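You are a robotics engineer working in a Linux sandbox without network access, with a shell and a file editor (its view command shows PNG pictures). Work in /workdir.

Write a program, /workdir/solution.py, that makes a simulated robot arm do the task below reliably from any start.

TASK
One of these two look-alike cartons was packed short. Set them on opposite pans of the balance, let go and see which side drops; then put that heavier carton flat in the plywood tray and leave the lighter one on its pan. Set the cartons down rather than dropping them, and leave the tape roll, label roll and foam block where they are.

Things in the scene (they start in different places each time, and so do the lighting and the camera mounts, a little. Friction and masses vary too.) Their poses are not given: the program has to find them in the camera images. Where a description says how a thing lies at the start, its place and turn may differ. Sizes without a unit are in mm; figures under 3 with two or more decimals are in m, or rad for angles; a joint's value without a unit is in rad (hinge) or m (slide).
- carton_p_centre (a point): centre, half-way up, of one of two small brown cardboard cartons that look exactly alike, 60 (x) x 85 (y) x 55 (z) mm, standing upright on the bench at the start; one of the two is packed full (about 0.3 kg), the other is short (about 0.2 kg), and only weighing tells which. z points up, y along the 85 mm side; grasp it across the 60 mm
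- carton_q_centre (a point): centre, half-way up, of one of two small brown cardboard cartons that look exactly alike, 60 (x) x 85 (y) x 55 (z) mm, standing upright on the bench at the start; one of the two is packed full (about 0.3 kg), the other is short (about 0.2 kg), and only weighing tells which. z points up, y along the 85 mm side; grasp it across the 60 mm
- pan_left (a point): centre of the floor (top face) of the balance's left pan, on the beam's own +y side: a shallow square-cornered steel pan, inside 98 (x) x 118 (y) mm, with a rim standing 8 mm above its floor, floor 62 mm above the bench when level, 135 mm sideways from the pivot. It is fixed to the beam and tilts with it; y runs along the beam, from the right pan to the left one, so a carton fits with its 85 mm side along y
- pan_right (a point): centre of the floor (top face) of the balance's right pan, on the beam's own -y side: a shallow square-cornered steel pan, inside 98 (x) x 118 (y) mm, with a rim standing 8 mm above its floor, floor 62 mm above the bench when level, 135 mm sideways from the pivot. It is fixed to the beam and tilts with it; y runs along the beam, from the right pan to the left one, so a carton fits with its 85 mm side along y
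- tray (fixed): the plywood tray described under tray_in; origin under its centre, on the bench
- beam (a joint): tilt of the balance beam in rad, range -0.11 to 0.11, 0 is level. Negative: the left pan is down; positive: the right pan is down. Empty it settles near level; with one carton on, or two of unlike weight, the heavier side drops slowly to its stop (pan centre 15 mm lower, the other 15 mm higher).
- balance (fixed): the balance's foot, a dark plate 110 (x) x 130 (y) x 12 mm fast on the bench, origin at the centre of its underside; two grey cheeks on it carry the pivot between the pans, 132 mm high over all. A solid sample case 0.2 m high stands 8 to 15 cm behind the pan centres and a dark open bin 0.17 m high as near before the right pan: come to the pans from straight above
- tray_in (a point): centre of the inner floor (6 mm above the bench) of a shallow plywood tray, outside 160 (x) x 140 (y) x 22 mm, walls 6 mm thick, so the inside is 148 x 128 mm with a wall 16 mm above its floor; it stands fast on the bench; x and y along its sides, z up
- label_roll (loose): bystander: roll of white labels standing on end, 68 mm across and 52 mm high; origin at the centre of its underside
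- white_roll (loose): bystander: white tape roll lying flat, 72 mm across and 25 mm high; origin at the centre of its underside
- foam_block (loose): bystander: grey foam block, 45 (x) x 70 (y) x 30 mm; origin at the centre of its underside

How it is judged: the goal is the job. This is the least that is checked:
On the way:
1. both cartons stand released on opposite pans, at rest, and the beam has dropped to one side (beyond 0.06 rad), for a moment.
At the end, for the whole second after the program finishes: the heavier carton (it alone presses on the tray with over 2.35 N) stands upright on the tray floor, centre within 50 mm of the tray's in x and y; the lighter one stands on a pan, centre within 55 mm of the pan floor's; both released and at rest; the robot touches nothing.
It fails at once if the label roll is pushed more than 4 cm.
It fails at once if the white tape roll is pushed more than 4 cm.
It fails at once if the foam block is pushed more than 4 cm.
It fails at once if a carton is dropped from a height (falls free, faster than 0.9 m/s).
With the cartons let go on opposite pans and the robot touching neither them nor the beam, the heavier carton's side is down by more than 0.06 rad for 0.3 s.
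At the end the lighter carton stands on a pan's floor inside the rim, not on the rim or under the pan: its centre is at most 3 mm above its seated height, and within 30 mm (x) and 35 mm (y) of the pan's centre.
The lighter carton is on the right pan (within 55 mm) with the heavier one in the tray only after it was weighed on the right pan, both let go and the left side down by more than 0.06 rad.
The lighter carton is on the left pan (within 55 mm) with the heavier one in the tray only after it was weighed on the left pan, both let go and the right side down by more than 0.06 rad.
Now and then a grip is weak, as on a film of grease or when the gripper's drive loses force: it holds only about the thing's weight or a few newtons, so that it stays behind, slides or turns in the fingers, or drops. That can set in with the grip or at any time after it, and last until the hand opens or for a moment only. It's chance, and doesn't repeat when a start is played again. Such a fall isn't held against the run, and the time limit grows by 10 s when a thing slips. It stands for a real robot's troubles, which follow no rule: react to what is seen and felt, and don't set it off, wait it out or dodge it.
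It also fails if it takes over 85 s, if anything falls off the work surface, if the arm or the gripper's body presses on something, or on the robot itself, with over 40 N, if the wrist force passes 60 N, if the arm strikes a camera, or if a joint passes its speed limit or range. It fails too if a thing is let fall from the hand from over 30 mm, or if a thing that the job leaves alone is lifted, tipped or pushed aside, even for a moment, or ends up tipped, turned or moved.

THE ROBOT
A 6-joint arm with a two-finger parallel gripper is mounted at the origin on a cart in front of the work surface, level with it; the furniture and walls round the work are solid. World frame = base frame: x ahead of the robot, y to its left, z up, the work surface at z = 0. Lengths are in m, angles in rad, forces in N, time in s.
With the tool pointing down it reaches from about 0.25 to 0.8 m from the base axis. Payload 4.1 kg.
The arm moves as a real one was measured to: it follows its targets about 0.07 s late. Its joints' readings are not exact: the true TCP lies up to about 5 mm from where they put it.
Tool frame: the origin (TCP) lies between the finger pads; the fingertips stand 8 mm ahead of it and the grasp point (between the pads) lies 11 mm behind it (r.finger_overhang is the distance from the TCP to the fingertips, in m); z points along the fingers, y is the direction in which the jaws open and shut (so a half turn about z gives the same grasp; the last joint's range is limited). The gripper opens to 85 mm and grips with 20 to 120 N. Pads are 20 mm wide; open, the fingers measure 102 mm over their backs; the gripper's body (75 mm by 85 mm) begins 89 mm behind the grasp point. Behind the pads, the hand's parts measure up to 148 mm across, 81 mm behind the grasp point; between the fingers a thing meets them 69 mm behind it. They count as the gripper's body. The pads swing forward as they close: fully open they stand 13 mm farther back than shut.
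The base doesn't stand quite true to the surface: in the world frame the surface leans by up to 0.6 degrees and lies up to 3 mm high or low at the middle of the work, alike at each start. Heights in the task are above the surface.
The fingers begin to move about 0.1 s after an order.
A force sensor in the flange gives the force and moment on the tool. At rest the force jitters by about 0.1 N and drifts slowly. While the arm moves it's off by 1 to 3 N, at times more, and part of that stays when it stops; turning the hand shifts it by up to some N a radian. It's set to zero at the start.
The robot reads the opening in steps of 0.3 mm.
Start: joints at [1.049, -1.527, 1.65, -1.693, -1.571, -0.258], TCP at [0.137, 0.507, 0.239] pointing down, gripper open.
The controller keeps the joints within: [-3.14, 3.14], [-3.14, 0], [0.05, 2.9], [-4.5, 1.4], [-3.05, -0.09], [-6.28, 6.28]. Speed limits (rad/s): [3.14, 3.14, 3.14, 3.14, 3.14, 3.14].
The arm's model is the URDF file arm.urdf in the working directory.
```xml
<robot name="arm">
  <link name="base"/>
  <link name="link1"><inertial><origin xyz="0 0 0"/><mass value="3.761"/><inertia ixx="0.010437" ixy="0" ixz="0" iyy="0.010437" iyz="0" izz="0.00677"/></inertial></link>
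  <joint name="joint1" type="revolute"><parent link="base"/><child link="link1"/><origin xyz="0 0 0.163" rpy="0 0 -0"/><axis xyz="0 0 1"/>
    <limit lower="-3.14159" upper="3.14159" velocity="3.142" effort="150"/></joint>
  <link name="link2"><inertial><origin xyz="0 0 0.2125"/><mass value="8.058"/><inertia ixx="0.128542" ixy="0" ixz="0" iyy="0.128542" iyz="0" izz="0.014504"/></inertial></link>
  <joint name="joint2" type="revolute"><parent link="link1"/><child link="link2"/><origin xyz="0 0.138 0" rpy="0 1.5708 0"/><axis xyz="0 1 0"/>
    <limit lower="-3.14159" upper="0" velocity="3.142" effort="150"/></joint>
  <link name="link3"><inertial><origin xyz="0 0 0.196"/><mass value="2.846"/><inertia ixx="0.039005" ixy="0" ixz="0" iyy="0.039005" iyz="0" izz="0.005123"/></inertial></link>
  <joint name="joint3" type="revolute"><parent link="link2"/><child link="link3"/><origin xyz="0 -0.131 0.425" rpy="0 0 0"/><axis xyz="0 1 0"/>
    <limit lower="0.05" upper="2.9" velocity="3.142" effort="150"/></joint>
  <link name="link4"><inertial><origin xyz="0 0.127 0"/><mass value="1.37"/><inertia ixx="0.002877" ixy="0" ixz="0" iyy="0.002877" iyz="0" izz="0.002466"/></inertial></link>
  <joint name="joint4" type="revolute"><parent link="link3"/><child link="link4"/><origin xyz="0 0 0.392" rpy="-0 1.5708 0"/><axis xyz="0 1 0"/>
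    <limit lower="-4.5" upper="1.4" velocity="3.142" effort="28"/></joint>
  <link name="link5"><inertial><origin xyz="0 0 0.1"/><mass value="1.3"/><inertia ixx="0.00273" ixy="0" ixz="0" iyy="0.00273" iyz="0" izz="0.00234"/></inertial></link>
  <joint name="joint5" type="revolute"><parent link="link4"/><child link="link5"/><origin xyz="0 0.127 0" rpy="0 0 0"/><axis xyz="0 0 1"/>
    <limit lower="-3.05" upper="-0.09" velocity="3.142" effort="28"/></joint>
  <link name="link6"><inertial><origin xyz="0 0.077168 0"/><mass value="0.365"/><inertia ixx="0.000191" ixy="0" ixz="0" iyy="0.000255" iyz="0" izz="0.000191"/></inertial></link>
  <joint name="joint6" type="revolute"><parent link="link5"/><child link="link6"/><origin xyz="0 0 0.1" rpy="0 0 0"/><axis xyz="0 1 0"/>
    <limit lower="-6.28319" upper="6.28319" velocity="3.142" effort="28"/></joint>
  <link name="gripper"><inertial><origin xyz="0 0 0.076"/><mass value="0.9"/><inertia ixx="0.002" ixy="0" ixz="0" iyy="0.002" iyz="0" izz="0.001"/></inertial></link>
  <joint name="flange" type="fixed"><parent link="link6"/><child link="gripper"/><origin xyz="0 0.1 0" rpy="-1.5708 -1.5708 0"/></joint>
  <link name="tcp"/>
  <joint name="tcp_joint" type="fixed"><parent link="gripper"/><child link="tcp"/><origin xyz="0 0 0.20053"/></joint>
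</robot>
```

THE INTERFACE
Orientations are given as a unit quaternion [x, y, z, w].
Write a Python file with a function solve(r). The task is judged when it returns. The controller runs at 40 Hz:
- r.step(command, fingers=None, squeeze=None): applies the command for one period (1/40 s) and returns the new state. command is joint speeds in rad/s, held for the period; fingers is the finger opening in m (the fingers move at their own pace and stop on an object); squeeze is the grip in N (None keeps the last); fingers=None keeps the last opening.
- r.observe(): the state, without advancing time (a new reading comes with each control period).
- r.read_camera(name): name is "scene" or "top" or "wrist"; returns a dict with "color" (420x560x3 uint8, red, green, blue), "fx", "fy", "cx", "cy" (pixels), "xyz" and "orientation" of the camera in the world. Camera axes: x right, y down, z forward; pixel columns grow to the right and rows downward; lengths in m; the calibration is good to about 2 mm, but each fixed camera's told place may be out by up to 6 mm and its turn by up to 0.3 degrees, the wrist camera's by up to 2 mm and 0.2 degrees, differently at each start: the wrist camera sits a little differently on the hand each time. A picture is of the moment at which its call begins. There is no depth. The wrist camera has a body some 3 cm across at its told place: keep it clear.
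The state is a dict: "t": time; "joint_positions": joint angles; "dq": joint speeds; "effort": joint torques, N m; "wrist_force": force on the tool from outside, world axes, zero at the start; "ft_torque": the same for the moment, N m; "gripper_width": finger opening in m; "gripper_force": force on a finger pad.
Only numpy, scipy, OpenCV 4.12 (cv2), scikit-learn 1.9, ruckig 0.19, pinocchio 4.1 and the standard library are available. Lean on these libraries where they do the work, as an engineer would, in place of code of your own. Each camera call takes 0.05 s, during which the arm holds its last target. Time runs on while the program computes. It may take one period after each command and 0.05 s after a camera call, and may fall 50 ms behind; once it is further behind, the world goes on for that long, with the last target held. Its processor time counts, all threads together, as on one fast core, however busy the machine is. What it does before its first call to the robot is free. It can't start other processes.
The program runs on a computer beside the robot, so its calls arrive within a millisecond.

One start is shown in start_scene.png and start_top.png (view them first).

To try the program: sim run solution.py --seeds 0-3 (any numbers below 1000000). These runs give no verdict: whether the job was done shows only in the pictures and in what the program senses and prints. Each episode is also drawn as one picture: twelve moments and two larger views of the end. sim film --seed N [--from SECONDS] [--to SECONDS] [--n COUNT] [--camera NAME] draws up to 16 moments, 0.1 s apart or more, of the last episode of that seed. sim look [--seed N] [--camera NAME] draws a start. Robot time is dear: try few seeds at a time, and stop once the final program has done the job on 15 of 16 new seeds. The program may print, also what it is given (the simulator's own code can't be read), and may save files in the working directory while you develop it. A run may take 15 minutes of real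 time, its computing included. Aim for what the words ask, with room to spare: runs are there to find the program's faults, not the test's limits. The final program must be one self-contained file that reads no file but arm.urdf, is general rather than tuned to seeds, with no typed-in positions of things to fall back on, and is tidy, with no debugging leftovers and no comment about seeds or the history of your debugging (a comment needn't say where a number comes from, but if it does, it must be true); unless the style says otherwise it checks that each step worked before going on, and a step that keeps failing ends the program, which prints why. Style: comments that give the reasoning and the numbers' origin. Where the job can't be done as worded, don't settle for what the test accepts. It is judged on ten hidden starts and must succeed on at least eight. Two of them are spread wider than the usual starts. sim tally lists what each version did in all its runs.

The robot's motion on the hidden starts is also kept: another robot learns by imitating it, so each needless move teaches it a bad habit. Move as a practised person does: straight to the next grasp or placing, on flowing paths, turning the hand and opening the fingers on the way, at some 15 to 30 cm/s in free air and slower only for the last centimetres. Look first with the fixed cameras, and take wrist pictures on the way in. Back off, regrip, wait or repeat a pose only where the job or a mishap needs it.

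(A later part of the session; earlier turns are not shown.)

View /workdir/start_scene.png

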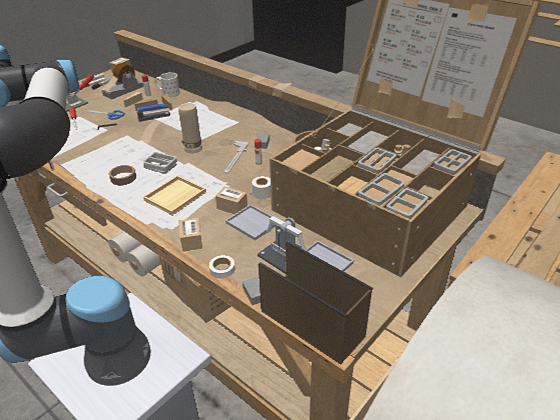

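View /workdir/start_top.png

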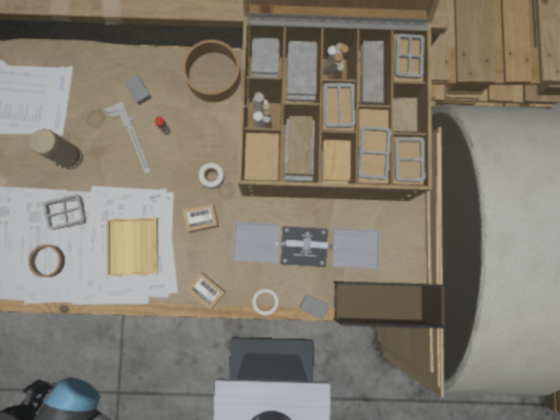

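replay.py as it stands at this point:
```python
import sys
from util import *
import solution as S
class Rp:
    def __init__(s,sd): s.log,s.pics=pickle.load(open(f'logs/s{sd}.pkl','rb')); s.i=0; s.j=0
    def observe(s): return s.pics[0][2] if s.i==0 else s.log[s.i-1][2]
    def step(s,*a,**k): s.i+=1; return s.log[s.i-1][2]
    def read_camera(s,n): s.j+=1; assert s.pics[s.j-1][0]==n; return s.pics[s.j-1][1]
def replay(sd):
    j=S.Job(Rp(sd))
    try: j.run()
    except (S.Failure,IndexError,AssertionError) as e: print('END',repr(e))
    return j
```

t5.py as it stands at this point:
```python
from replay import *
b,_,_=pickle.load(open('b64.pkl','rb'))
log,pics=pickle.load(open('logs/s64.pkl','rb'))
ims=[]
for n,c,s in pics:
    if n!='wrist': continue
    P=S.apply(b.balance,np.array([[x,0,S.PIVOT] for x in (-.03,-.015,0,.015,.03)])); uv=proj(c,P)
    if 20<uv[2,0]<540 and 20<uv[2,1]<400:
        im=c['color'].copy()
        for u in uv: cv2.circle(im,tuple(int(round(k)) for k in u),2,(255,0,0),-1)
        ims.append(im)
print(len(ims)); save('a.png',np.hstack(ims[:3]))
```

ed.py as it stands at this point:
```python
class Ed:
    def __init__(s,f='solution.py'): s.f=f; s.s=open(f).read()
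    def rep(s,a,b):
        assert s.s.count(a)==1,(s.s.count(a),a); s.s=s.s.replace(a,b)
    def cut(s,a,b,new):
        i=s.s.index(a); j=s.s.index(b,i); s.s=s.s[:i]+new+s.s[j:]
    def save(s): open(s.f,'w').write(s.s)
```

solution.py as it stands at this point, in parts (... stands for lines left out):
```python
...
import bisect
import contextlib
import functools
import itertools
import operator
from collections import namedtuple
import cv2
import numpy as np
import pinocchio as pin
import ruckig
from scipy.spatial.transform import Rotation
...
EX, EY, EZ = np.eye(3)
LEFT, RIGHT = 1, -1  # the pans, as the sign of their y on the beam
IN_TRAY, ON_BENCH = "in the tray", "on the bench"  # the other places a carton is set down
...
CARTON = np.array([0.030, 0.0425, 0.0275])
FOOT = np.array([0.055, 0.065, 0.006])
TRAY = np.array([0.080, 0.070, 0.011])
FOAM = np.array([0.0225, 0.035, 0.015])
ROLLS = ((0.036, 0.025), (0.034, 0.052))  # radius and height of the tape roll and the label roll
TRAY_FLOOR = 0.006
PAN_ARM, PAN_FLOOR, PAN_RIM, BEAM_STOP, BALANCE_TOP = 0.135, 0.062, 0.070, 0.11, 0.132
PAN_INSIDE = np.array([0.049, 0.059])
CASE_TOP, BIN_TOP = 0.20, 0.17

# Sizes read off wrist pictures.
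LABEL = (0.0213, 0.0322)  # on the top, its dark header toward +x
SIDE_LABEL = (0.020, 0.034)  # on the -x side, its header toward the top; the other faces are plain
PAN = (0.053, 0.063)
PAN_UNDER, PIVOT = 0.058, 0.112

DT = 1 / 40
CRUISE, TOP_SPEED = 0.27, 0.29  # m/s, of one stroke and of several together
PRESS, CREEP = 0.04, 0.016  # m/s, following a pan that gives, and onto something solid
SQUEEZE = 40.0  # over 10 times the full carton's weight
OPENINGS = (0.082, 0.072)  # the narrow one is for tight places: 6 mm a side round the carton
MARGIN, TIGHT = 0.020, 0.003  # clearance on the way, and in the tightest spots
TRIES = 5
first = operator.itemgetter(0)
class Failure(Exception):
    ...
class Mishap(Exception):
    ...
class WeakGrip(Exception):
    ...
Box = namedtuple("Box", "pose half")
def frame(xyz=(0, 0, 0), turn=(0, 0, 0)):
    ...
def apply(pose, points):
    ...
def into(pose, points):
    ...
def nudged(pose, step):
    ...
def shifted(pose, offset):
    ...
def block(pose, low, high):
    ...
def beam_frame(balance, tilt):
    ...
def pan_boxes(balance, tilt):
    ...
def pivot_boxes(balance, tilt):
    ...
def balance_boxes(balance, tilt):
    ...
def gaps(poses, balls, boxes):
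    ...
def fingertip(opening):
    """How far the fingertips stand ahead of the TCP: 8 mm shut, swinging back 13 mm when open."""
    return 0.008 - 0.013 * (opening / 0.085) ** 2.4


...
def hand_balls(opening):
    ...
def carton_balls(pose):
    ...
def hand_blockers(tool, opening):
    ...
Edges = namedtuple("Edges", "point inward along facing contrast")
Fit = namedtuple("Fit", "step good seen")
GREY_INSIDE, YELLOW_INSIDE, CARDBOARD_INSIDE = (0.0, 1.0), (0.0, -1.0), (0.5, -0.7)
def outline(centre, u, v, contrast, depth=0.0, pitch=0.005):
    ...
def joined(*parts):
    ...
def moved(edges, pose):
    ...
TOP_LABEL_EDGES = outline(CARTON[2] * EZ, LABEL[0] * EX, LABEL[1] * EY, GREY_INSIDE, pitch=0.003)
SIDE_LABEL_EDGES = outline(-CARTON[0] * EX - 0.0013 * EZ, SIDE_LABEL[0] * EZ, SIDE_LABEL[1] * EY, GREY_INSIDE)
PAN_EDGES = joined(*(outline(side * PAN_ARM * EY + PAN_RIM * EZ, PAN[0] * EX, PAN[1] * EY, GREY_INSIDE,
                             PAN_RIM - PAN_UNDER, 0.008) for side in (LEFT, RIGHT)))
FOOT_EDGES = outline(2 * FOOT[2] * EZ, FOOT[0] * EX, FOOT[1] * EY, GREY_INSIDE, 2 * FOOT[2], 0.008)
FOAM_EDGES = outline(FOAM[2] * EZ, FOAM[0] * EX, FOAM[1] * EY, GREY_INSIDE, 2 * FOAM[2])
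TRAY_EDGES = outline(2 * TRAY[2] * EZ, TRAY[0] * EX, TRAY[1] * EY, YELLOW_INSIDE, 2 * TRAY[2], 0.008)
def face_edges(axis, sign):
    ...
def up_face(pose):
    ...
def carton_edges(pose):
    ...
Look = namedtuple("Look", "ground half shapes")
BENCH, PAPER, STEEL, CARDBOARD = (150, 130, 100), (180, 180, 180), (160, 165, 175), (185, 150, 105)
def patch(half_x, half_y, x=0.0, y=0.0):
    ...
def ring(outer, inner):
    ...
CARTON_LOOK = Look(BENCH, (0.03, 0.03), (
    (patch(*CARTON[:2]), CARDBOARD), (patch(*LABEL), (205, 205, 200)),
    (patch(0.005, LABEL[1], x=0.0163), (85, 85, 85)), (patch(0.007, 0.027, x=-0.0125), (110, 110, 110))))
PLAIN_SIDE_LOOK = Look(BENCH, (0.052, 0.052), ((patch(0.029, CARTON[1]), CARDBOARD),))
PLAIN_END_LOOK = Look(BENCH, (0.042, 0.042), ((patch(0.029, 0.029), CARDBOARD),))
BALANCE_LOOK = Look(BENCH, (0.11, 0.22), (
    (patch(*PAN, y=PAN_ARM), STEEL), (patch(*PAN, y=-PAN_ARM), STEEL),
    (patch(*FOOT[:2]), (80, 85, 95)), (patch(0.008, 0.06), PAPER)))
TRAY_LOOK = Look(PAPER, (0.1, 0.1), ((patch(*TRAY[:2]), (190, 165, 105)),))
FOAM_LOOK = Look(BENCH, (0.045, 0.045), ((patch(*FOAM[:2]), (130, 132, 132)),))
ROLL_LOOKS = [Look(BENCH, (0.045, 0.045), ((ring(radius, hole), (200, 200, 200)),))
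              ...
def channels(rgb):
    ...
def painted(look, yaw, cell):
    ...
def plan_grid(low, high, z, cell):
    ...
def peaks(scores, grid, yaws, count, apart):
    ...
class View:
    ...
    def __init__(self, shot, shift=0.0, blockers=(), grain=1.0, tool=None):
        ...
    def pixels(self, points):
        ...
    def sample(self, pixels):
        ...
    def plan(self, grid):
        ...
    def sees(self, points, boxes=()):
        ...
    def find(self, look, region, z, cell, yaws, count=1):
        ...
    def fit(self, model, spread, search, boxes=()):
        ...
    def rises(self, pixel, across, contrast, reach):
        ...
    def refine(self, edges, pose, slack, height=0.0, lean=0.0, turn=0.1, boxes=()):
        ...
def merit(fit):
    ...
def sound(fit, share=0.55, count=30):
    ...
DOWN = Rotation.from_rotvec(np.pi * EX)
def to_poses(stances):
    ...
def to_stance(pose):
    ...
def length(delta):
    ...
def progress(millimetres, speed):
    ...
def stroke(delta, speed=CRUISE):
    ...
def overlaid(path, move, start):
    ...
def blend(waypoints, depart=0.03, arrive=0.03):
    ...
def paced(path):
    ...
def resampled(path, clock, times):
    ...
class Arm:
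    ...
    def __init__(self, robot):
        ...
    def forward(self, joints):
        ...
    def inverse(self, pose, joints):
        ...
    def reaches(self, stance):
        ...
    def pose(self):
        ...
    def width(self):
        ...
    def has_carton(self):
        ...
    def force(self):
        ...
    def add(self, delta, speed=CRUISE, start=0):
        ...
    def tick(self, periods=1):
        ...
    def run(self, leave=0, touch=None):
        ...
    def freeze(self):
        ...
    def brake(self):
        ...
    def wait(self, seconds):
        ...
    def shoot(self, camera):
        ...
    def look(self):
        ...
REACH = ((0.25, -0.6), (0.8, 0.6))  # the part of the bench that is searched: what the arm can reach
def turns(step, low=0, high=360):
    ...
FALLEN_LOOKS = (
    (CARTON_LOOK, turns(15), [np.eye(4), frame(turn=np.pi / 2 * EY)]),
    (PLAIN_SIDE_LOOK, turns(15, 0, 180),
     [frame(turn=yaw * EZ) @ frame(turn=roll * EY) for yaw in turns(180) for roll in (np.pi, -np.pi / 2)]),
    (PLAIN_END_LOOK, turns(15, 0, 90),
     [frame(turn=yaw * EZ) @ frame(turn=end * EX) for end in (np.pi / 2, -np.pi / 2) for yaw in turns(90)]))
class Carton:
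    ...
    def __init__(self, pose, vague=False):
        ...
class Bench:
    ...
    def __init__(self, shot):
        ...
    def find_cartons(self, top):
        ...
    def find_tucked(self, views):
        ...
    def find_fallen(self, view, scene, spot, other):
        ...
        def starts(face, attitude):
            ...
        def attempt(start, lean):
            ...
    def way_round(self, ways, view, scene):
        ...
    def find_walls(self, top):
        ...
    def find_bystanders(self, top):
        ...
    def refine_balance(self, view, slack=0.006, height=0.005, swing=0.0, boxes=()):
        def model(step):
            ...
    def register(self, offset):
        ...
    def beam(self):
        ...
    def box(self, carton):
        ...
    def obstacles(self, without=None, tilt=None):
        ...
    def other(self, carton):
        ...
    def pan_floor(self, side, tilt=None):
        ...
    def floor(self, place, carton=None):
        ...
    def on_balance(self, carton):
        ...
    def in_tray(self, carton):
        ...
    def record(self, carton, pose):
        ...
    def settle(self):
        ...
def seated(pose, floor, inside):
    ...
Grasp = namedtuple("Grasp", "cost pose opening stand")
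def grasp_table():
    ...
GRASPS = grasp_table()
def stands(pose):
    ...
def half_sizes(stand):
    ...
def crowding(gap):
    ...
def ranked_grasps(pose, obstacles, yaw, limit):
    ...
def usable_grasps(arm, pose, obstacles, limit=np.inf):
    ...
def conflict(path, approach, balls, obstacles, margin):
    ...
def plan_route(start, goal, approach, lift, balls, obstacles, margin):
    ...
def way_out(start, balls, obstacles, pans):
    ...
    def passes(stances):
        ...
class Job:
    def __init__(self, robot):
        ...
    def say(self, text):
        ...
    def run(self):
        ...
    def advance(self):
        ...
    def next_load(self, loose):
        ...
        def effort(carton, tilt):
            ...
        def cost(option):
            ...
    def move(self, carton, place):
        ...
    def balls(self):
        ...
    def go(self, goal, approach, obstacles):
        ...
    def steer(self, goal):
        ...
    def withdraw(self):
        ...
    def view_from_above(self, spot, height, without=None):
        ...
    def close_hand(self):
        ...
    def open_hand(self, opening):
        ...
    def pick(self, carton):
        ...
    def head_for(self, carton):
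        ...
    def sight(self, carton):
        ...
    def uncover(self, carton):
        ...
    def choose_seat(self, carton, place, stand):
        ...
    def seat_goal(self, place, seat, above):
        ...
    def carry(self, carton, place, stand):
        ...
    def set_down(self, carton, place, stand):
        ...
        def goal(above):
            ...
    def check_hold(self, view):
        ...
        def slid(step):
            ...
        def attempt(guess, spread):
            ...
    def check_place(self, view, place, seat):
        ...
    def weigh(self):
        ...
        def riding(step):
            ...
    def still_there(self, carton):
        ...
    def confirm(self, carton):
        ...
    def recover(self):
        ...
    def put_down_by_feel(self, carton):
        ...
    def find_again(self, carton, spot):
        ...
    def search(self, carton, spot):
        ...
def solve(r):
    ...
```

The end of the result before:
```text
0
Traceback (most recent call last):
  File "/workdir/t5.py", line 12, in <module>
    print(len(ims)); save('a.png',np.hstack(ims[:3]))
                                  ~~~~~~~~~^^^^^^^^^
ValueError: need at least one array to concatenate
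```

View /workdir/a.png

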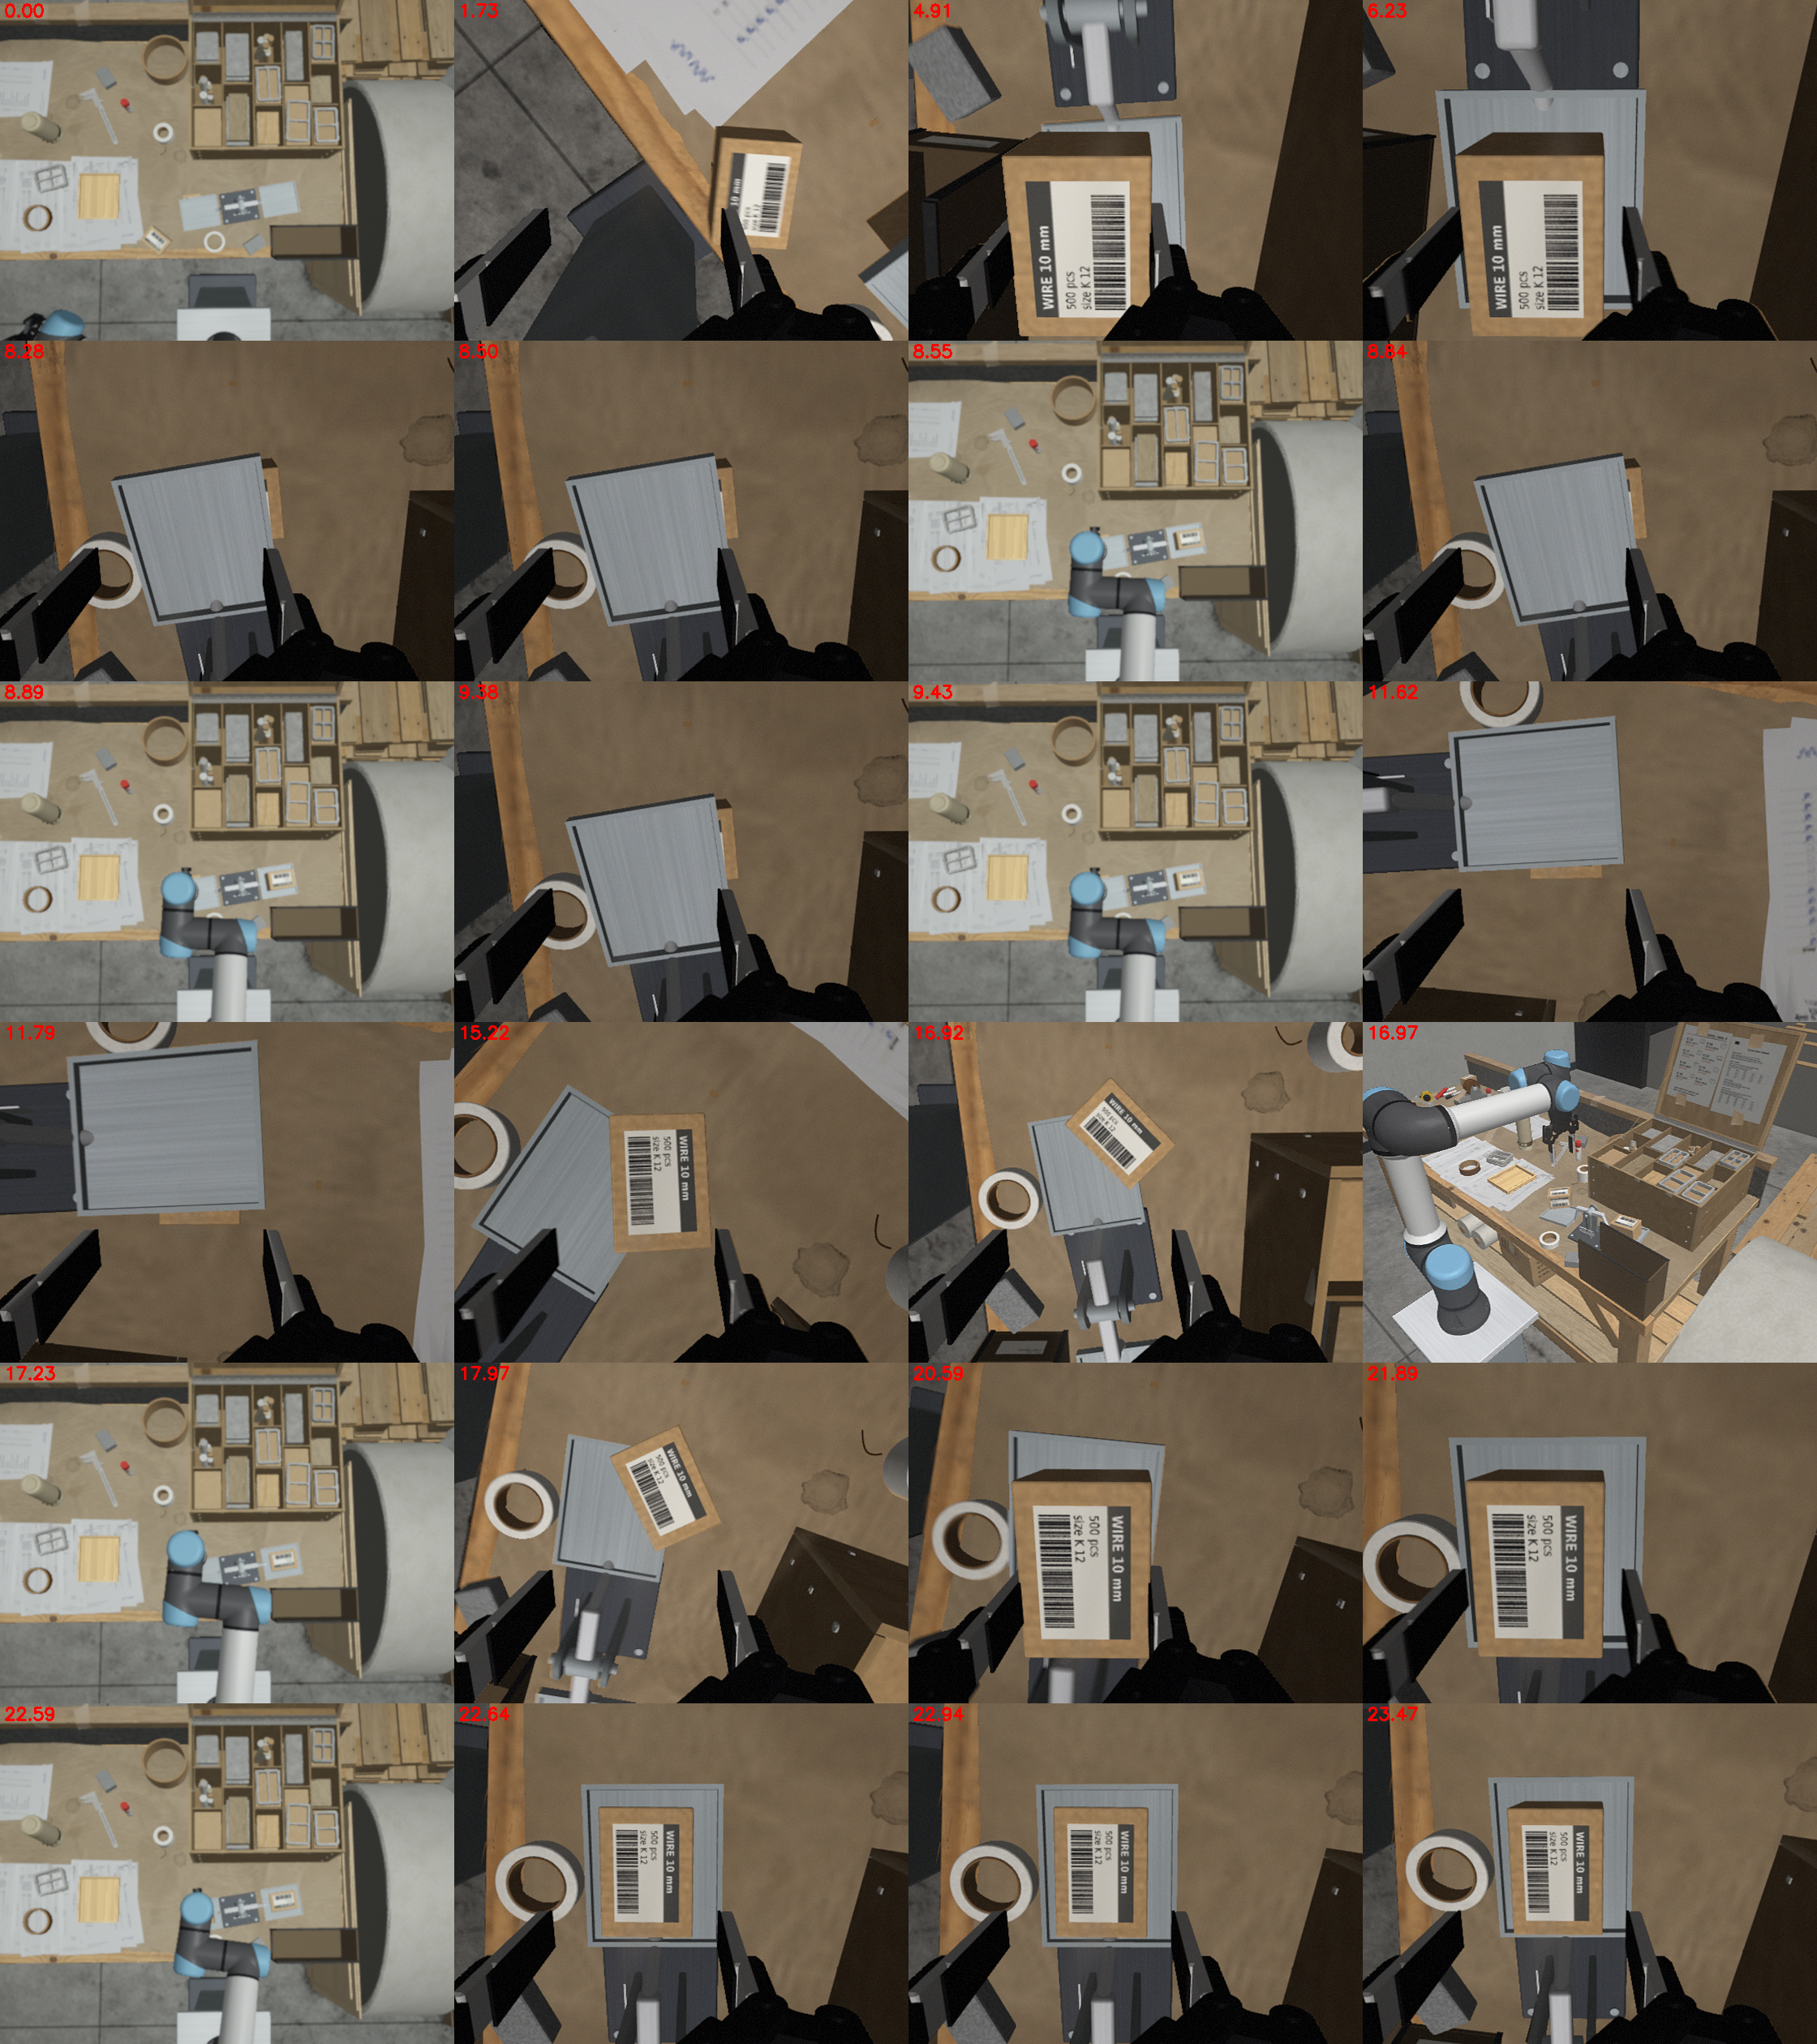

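```bash
cd /workdir && cat > t5.py <<'E'
from replay import *
ims=[]
for sd in (66,61,62):
  log,pics=pickle.load(open(f'logs/s{sd}.pkl','rb'))
  for n,c,s in pics:
    if n!='wrist': continue
    b=S.Bench(pics[0][1]) if 'b' not in dir() or last!=sd else b; last=sd
    uv=proj(c,S.apply(b.balance,np.array([0,0,S.PIVOT])))
    if 40<uv[0]<520 and 20<uv[1]<400 and b.refine_balance(S.View(c),0.012,swing=.22):
        P=S.apply(b.balance,np.array([[x,0,S.PIVOT] for x in (-.03,-.015,0,.015,.03)])); uv=proj(c,P)
        im=c['color'].copy()
        for u in uv: cv2.circle(im,tuple(int(round(k)) for k in u),2,(255,0,0),-1)
        ims.append(im)
print(len(ims)); save('a.png',np.hstack(ims[:3]))
E
python t5.py
```

View /workdir/a.png

```text
5
```

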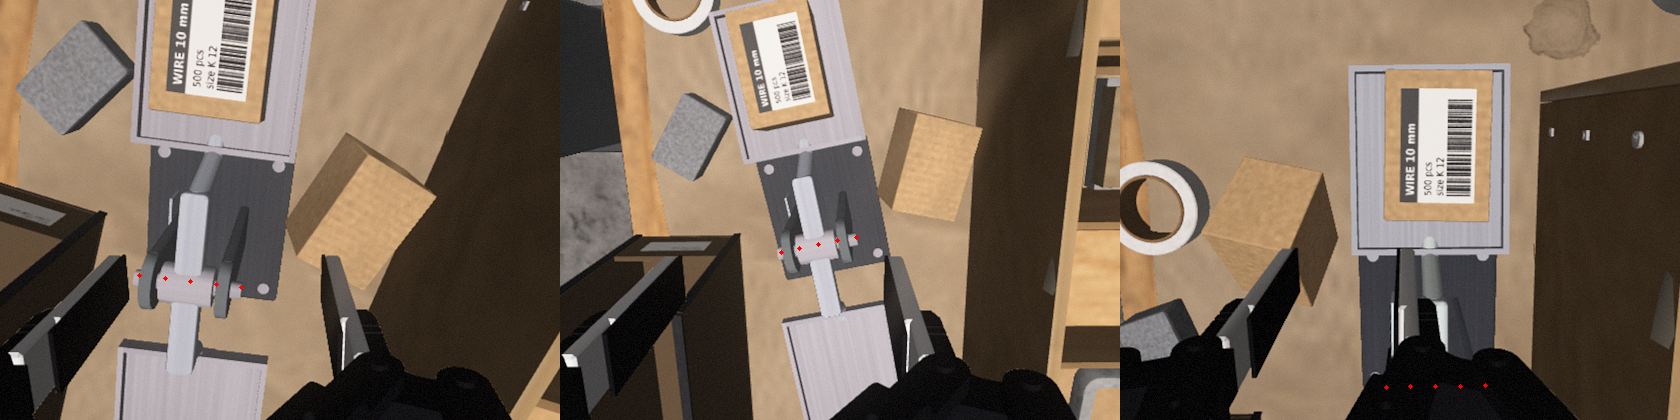

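```bash
cd /workdir && python - <<'E'
from ed import Ed
e=Ed()
e.rep("# Sizes read off wrist pictures.","# Sizes estimated from wrist pictures.")
e.rep('''"""How far the fingertips stand ahead of the TCP: 8 mm shut, swinging back 13 mm when open."""''','''"""How far the fingertips stand ahead of the TCP: 8 mm shut, 13 mm less when open, on an arc between."""''')
e.save()
import ast,re,collections
src=open('solution.py').read(); t=ast.parse(src)
names=set()
for n in ast.walk(t):
    if isinstance(n,(ast.FunctionDef,ast.ClassDef)): names.add(n.name)
    if isinstance(n,ast.Name) and isinstance(n.ctx,ast.Store): names.add(n.id)
    if isinstance(n,ast.Attribute) and isinstance(n.ctx,ast.Store): names.add(n.attr)
    if isinstance(n,ast.arg): names.add(n.arg)
print([n for n in names if len(re.findall(r'\b'+n+r'\b',src))<2])
E
awk 'length>120{print FNR": "length}' solution.py; sim run solution.py --seeds 100-103
```

```text
['max_jerk', 'max_acceleration', 'max_velocity', 'current_position', 'target_position']
seed 100: ran (20.19 s, 0.37 s of it while the program computed)
  peaks (forces smoothed over 0.04 s; joint_speed as a share of its limit): {'wrist_N': 9.68, 'joint_speed': 0.57}
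  printed:
      3.4 s  grasped a carton
      6.0 s  set it on the left pan
      8.1 s  grasped a carton
     11.9 s  set it on the right pan
     12.9 s  the right pan is down (+0.098 rad)
     13.9 s  grasped a carton
     18.1 s  set it in the tray
     18.8 s  done
seed 101: ran (19.62 s, 0.25 s of it while the program computed)
  peaks (forces smoothed over 0.04 s; joint_speed as a share of its limit): {'wrist_N': 11.46, 'joint_speed': 0.3}
  printed:
      3.2 s  grasped a carton
      5.5 s  set it on the left pan
      7.7 s  grasped a carton
     11.4 s  set it on the right pan
     12.4 s  the right pan is down (+0.101 rad)
     13.4 s  grasped a carton
     17.6 s  set it in the tray
     18.3 s  done
seed 102: ran (19.52 s, 0.55 s of it while the program computed)
  peaks (forces smoothed over 0.04 s; joint_speed as a share of its limit): {'wrist_N': 12.13, 'joint_speed': 0.61}
  printed:
      3.0 s  grasped a carton
      6.0 s  set it on the left pan
      8.2 s  grasped a carton
     11.4 s  set it on the right pan
     12.5 s  the right pan is down (+0.116 rad)
     14.0 s  grasped a carton
     17.5 s  set it in the tray
     18.2 s  done
seed 103: ran (19.19 s, 0.22 s of it while the program computed)
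  peaks (forces smoothed over 0.04 s; joint_speed as a share of its limit): {'wrist_N': 10.37, 'joint_speed': 0.45}
  printed:
      2.7 s  grasped a carton
      5.6 s  set it on the left pan
      7.6 s  grasped a carton
     11.0 s  set it on the right pan
     12.1 s  the right pan is down (+0.104 rad)
     13.1 s  grasped a carton
     17.1 s  set it in the tray
     17.8 s  done
seed 100 drawn, picture: /workdir/pics/film_87_100.png
seed 101 drawn, picture: /workdir/pics/film_87_101.png
seed 102 drawn, picture: /workdir/pics/film_87_102.png
seed 103 drawn, picture: /workdir/pics/film_87_103.png
4 run
```

```bash
cd /workdir && cat > ends.py <<'E'
import sys,glob,cv2,numpy as np,os
rows=[]
for s in sys.argv[1:]:
    f=max(glob.glob(f'pics/film_*_{s}.png'),key=os.path.getmtime); im=cv2.imread(f)
    r=np.hstack([cv2.resize(im[450:675,0:300],(600,450)),im[675:]]) if 0 else np.hstack([cv2.resize(im[225:450,900:1200],(600,450)),im[675:]])
    cv2.putText(r,s,(10,440),0,1,(0,0,255),2); rows.append(r)
cv2.imwrite('a.png',np.vstack(rows))
E
python ends.py 100 101 102 103; sim tally | tail -2
```

View /workdir/a.png

```text
version 12, dev.py: 2 runs, on seeds 64-65; peak wrist force 12 N, highest fall 1 mm, largest shift of a thing to be left alone 0 mm
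version 13, solution.py as it stands: 4 runs, on seeds 100-103; peak wrist force 12 N, highest fall 2 mm, largest shift of a thing to be left alone 0 mm
```

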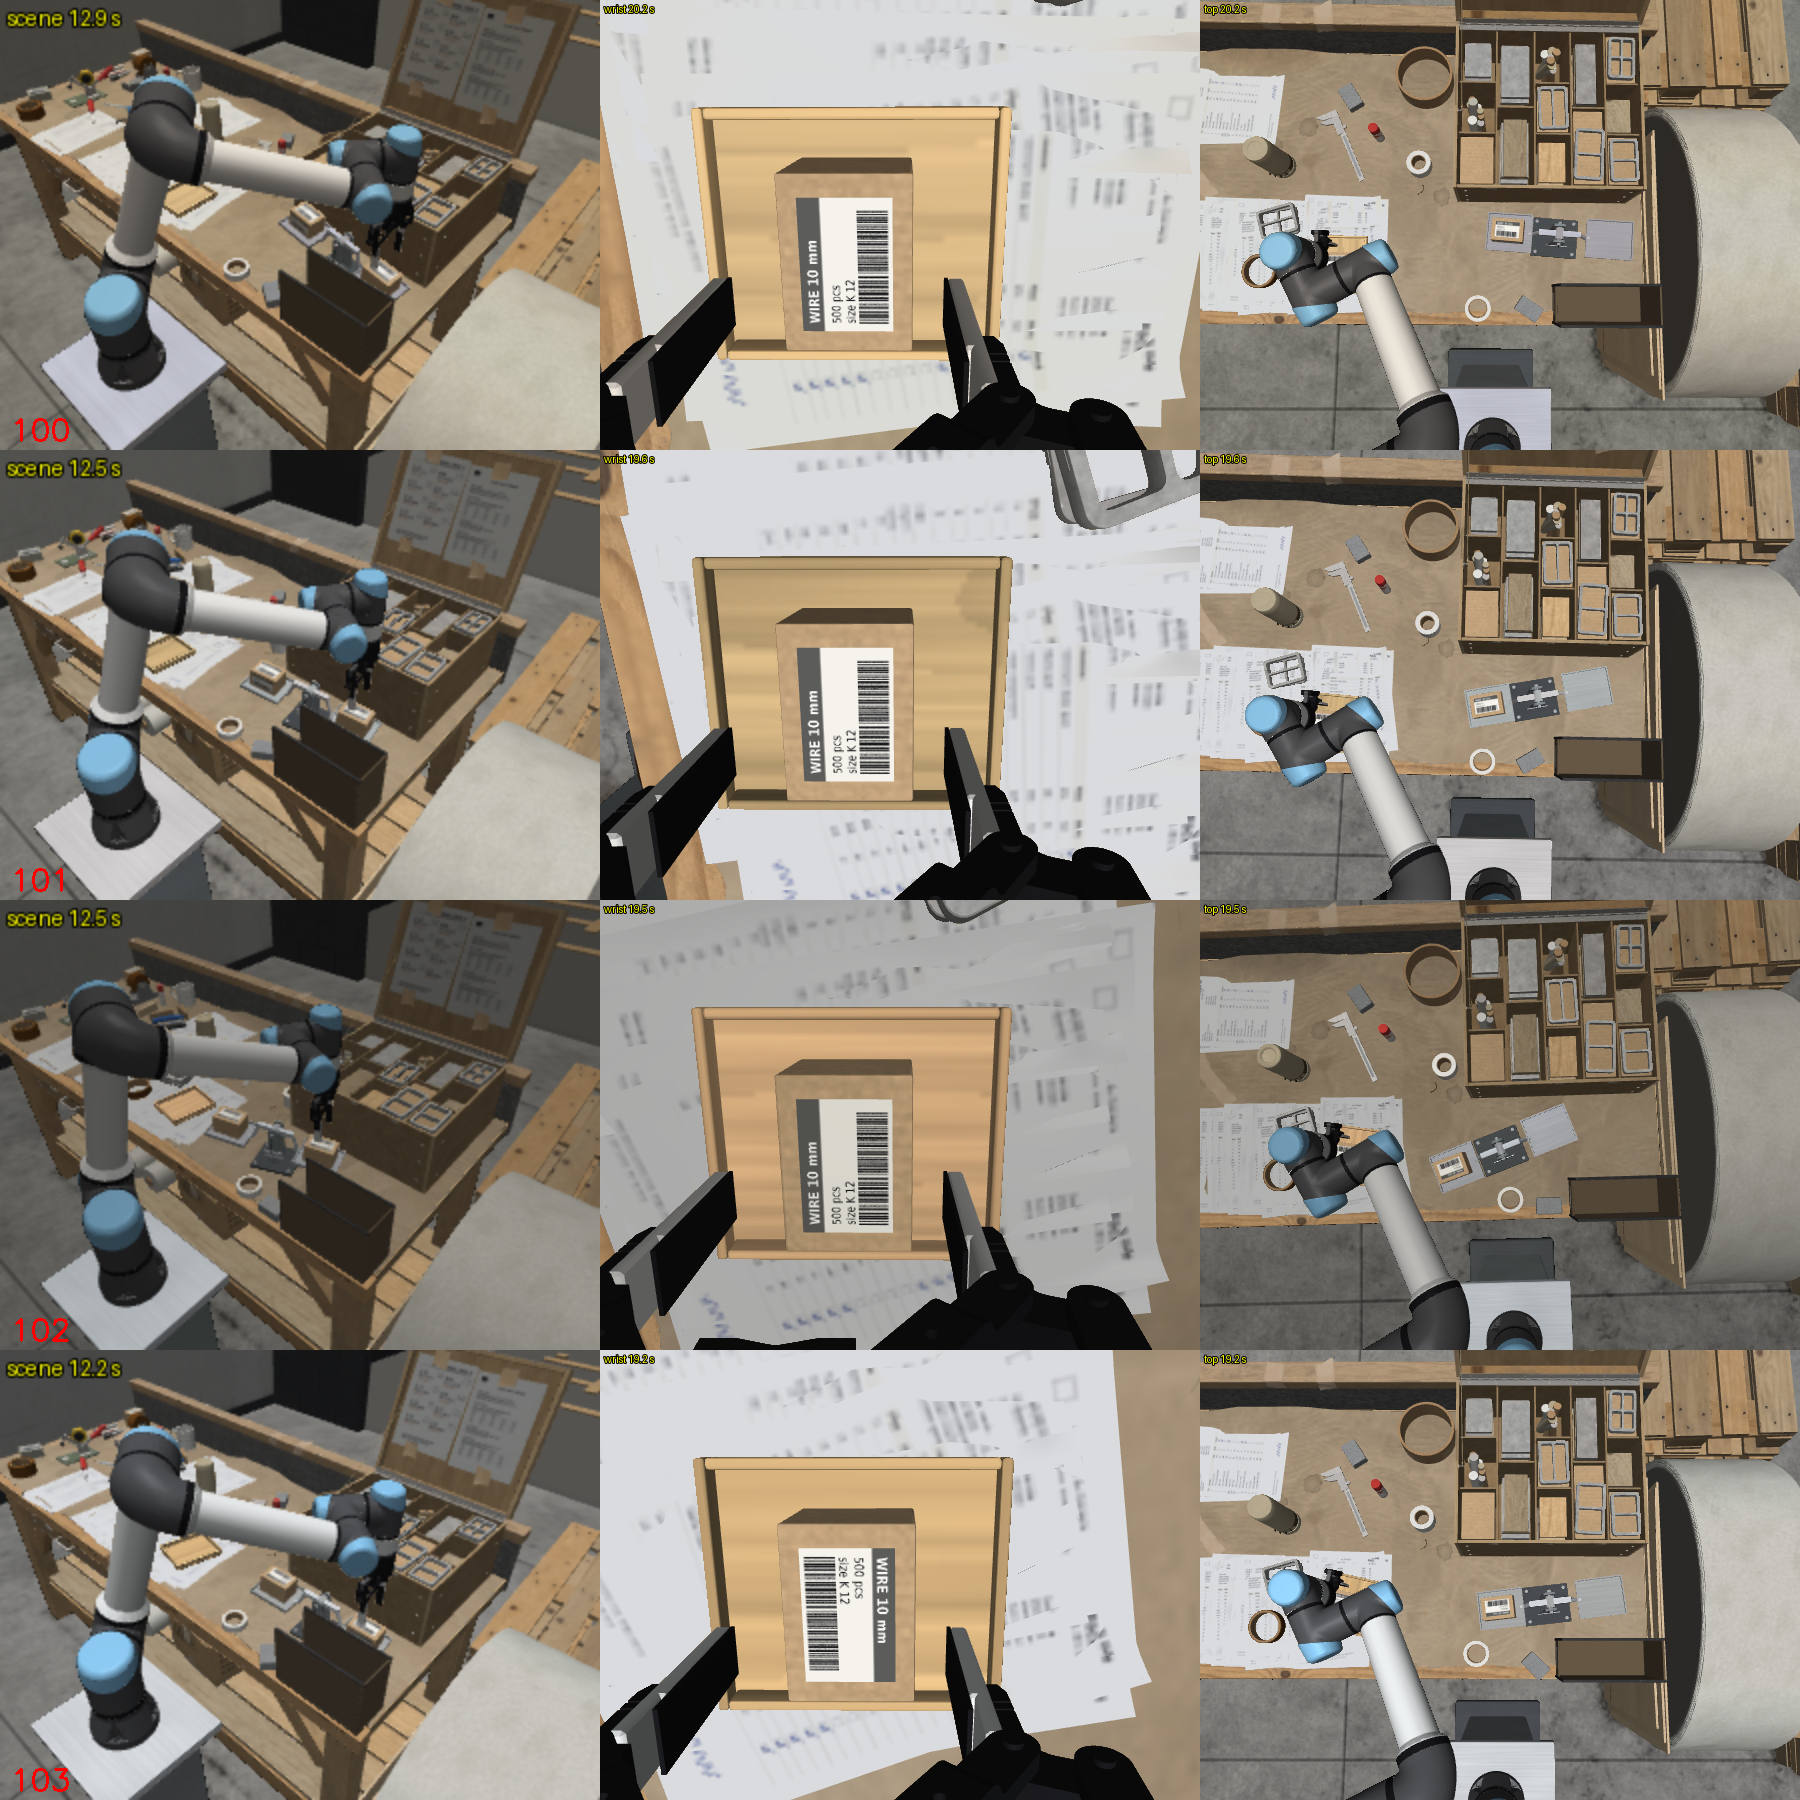

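```bash
cd /workdir && sim run solution.py --seeds 104-107 && python ends.py 104 105 106 107
```

View /workdir/a.png

```text
seed 104: ran (21.27 s, 0.62 s of it while the program computed)
  peaks (forces smoothed over 0.04 s; joint_speed as a share of its limit): {'wrist_N': 12.29, 'joint_speed': 0.26}
  printed:
      3.7 s  grasped a carton
      6.1 s  set it on the left pan
      8.6 s  grasped a carton
     12.6 s  set it on the right pan
     13.6 s  the left pan is down (-0.119 rad)
     16.0 s  grasped a carton
     19.2 s  set it in the tray
     19.9 s  done
seed 105: ran (21.86 s, 0.11 s of it while the program computed)
  peaks (forces smoothed over 0.04 s; joint_speed as a share of its limit): {'wrist_N': 42.85, 'joint_speed': 0.54}
  printed:
      3.1 s  grasped a carton
      5.7 s  set it on the left pan
      7.8 s  grasped a carton
      8.6 s  mishap: the carton slipped out of the fingers
      9.8 s  grasped a carton
     13.4 s  set it on the right pan
     14.4 s  the left pan is down (-0.119 rad)
     16.8 s  grasped a carton
     19.8 s  set it in the tray
     20.5 s  done
seed 106: ran (19.66 s, 0.63 s of it while the program computed)
  peaks (forces smoothed over 0.04 s; joint_speed as a share of its limit): {'wrist_N': 11.08, 'joint_speed': 0.71}
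  printed:
      3.5 s  grasped a carton
      6.2 s  set it on the left pan
      7.9 s  grasped a carton
     11.3 s  set it on the right pan
     12.3 s  the left pan is down (-0.112 rad)
     14.7 s  grasped a carton
     17.6 s  set it in the tray
     18.3 s  done
seed 107: ran (21.49 s, 0.84 s of it while the program computed)
  peaks (forces smoothed over 0.04 s; joint_speed as a share of its limit): {'wrist_N': 10.15, 'joint_speed': 0.36}
  printed:
      3.8 s  grasped a carton
      6.5 s  set it on the left pan
      8.9 s  grasped a carton
     13.0 s  set it on the right pan
     14.0 s  the left pan is down (-0.112 rad)
     16.4 s  grasped a carton
     19.4 s  set it in the tray
     20.1 s  done
seed 104 drawn, picture: /workdir/pics/film_91_104.png
seed 105 drawn, picture: /workdir/pics/film_91_105.png
seed 106 drawn, picture: /workdir/pics/film_91_106.png
seed 107 drawn, picture: /workdir/pics/film_91_107.png
4 run
```

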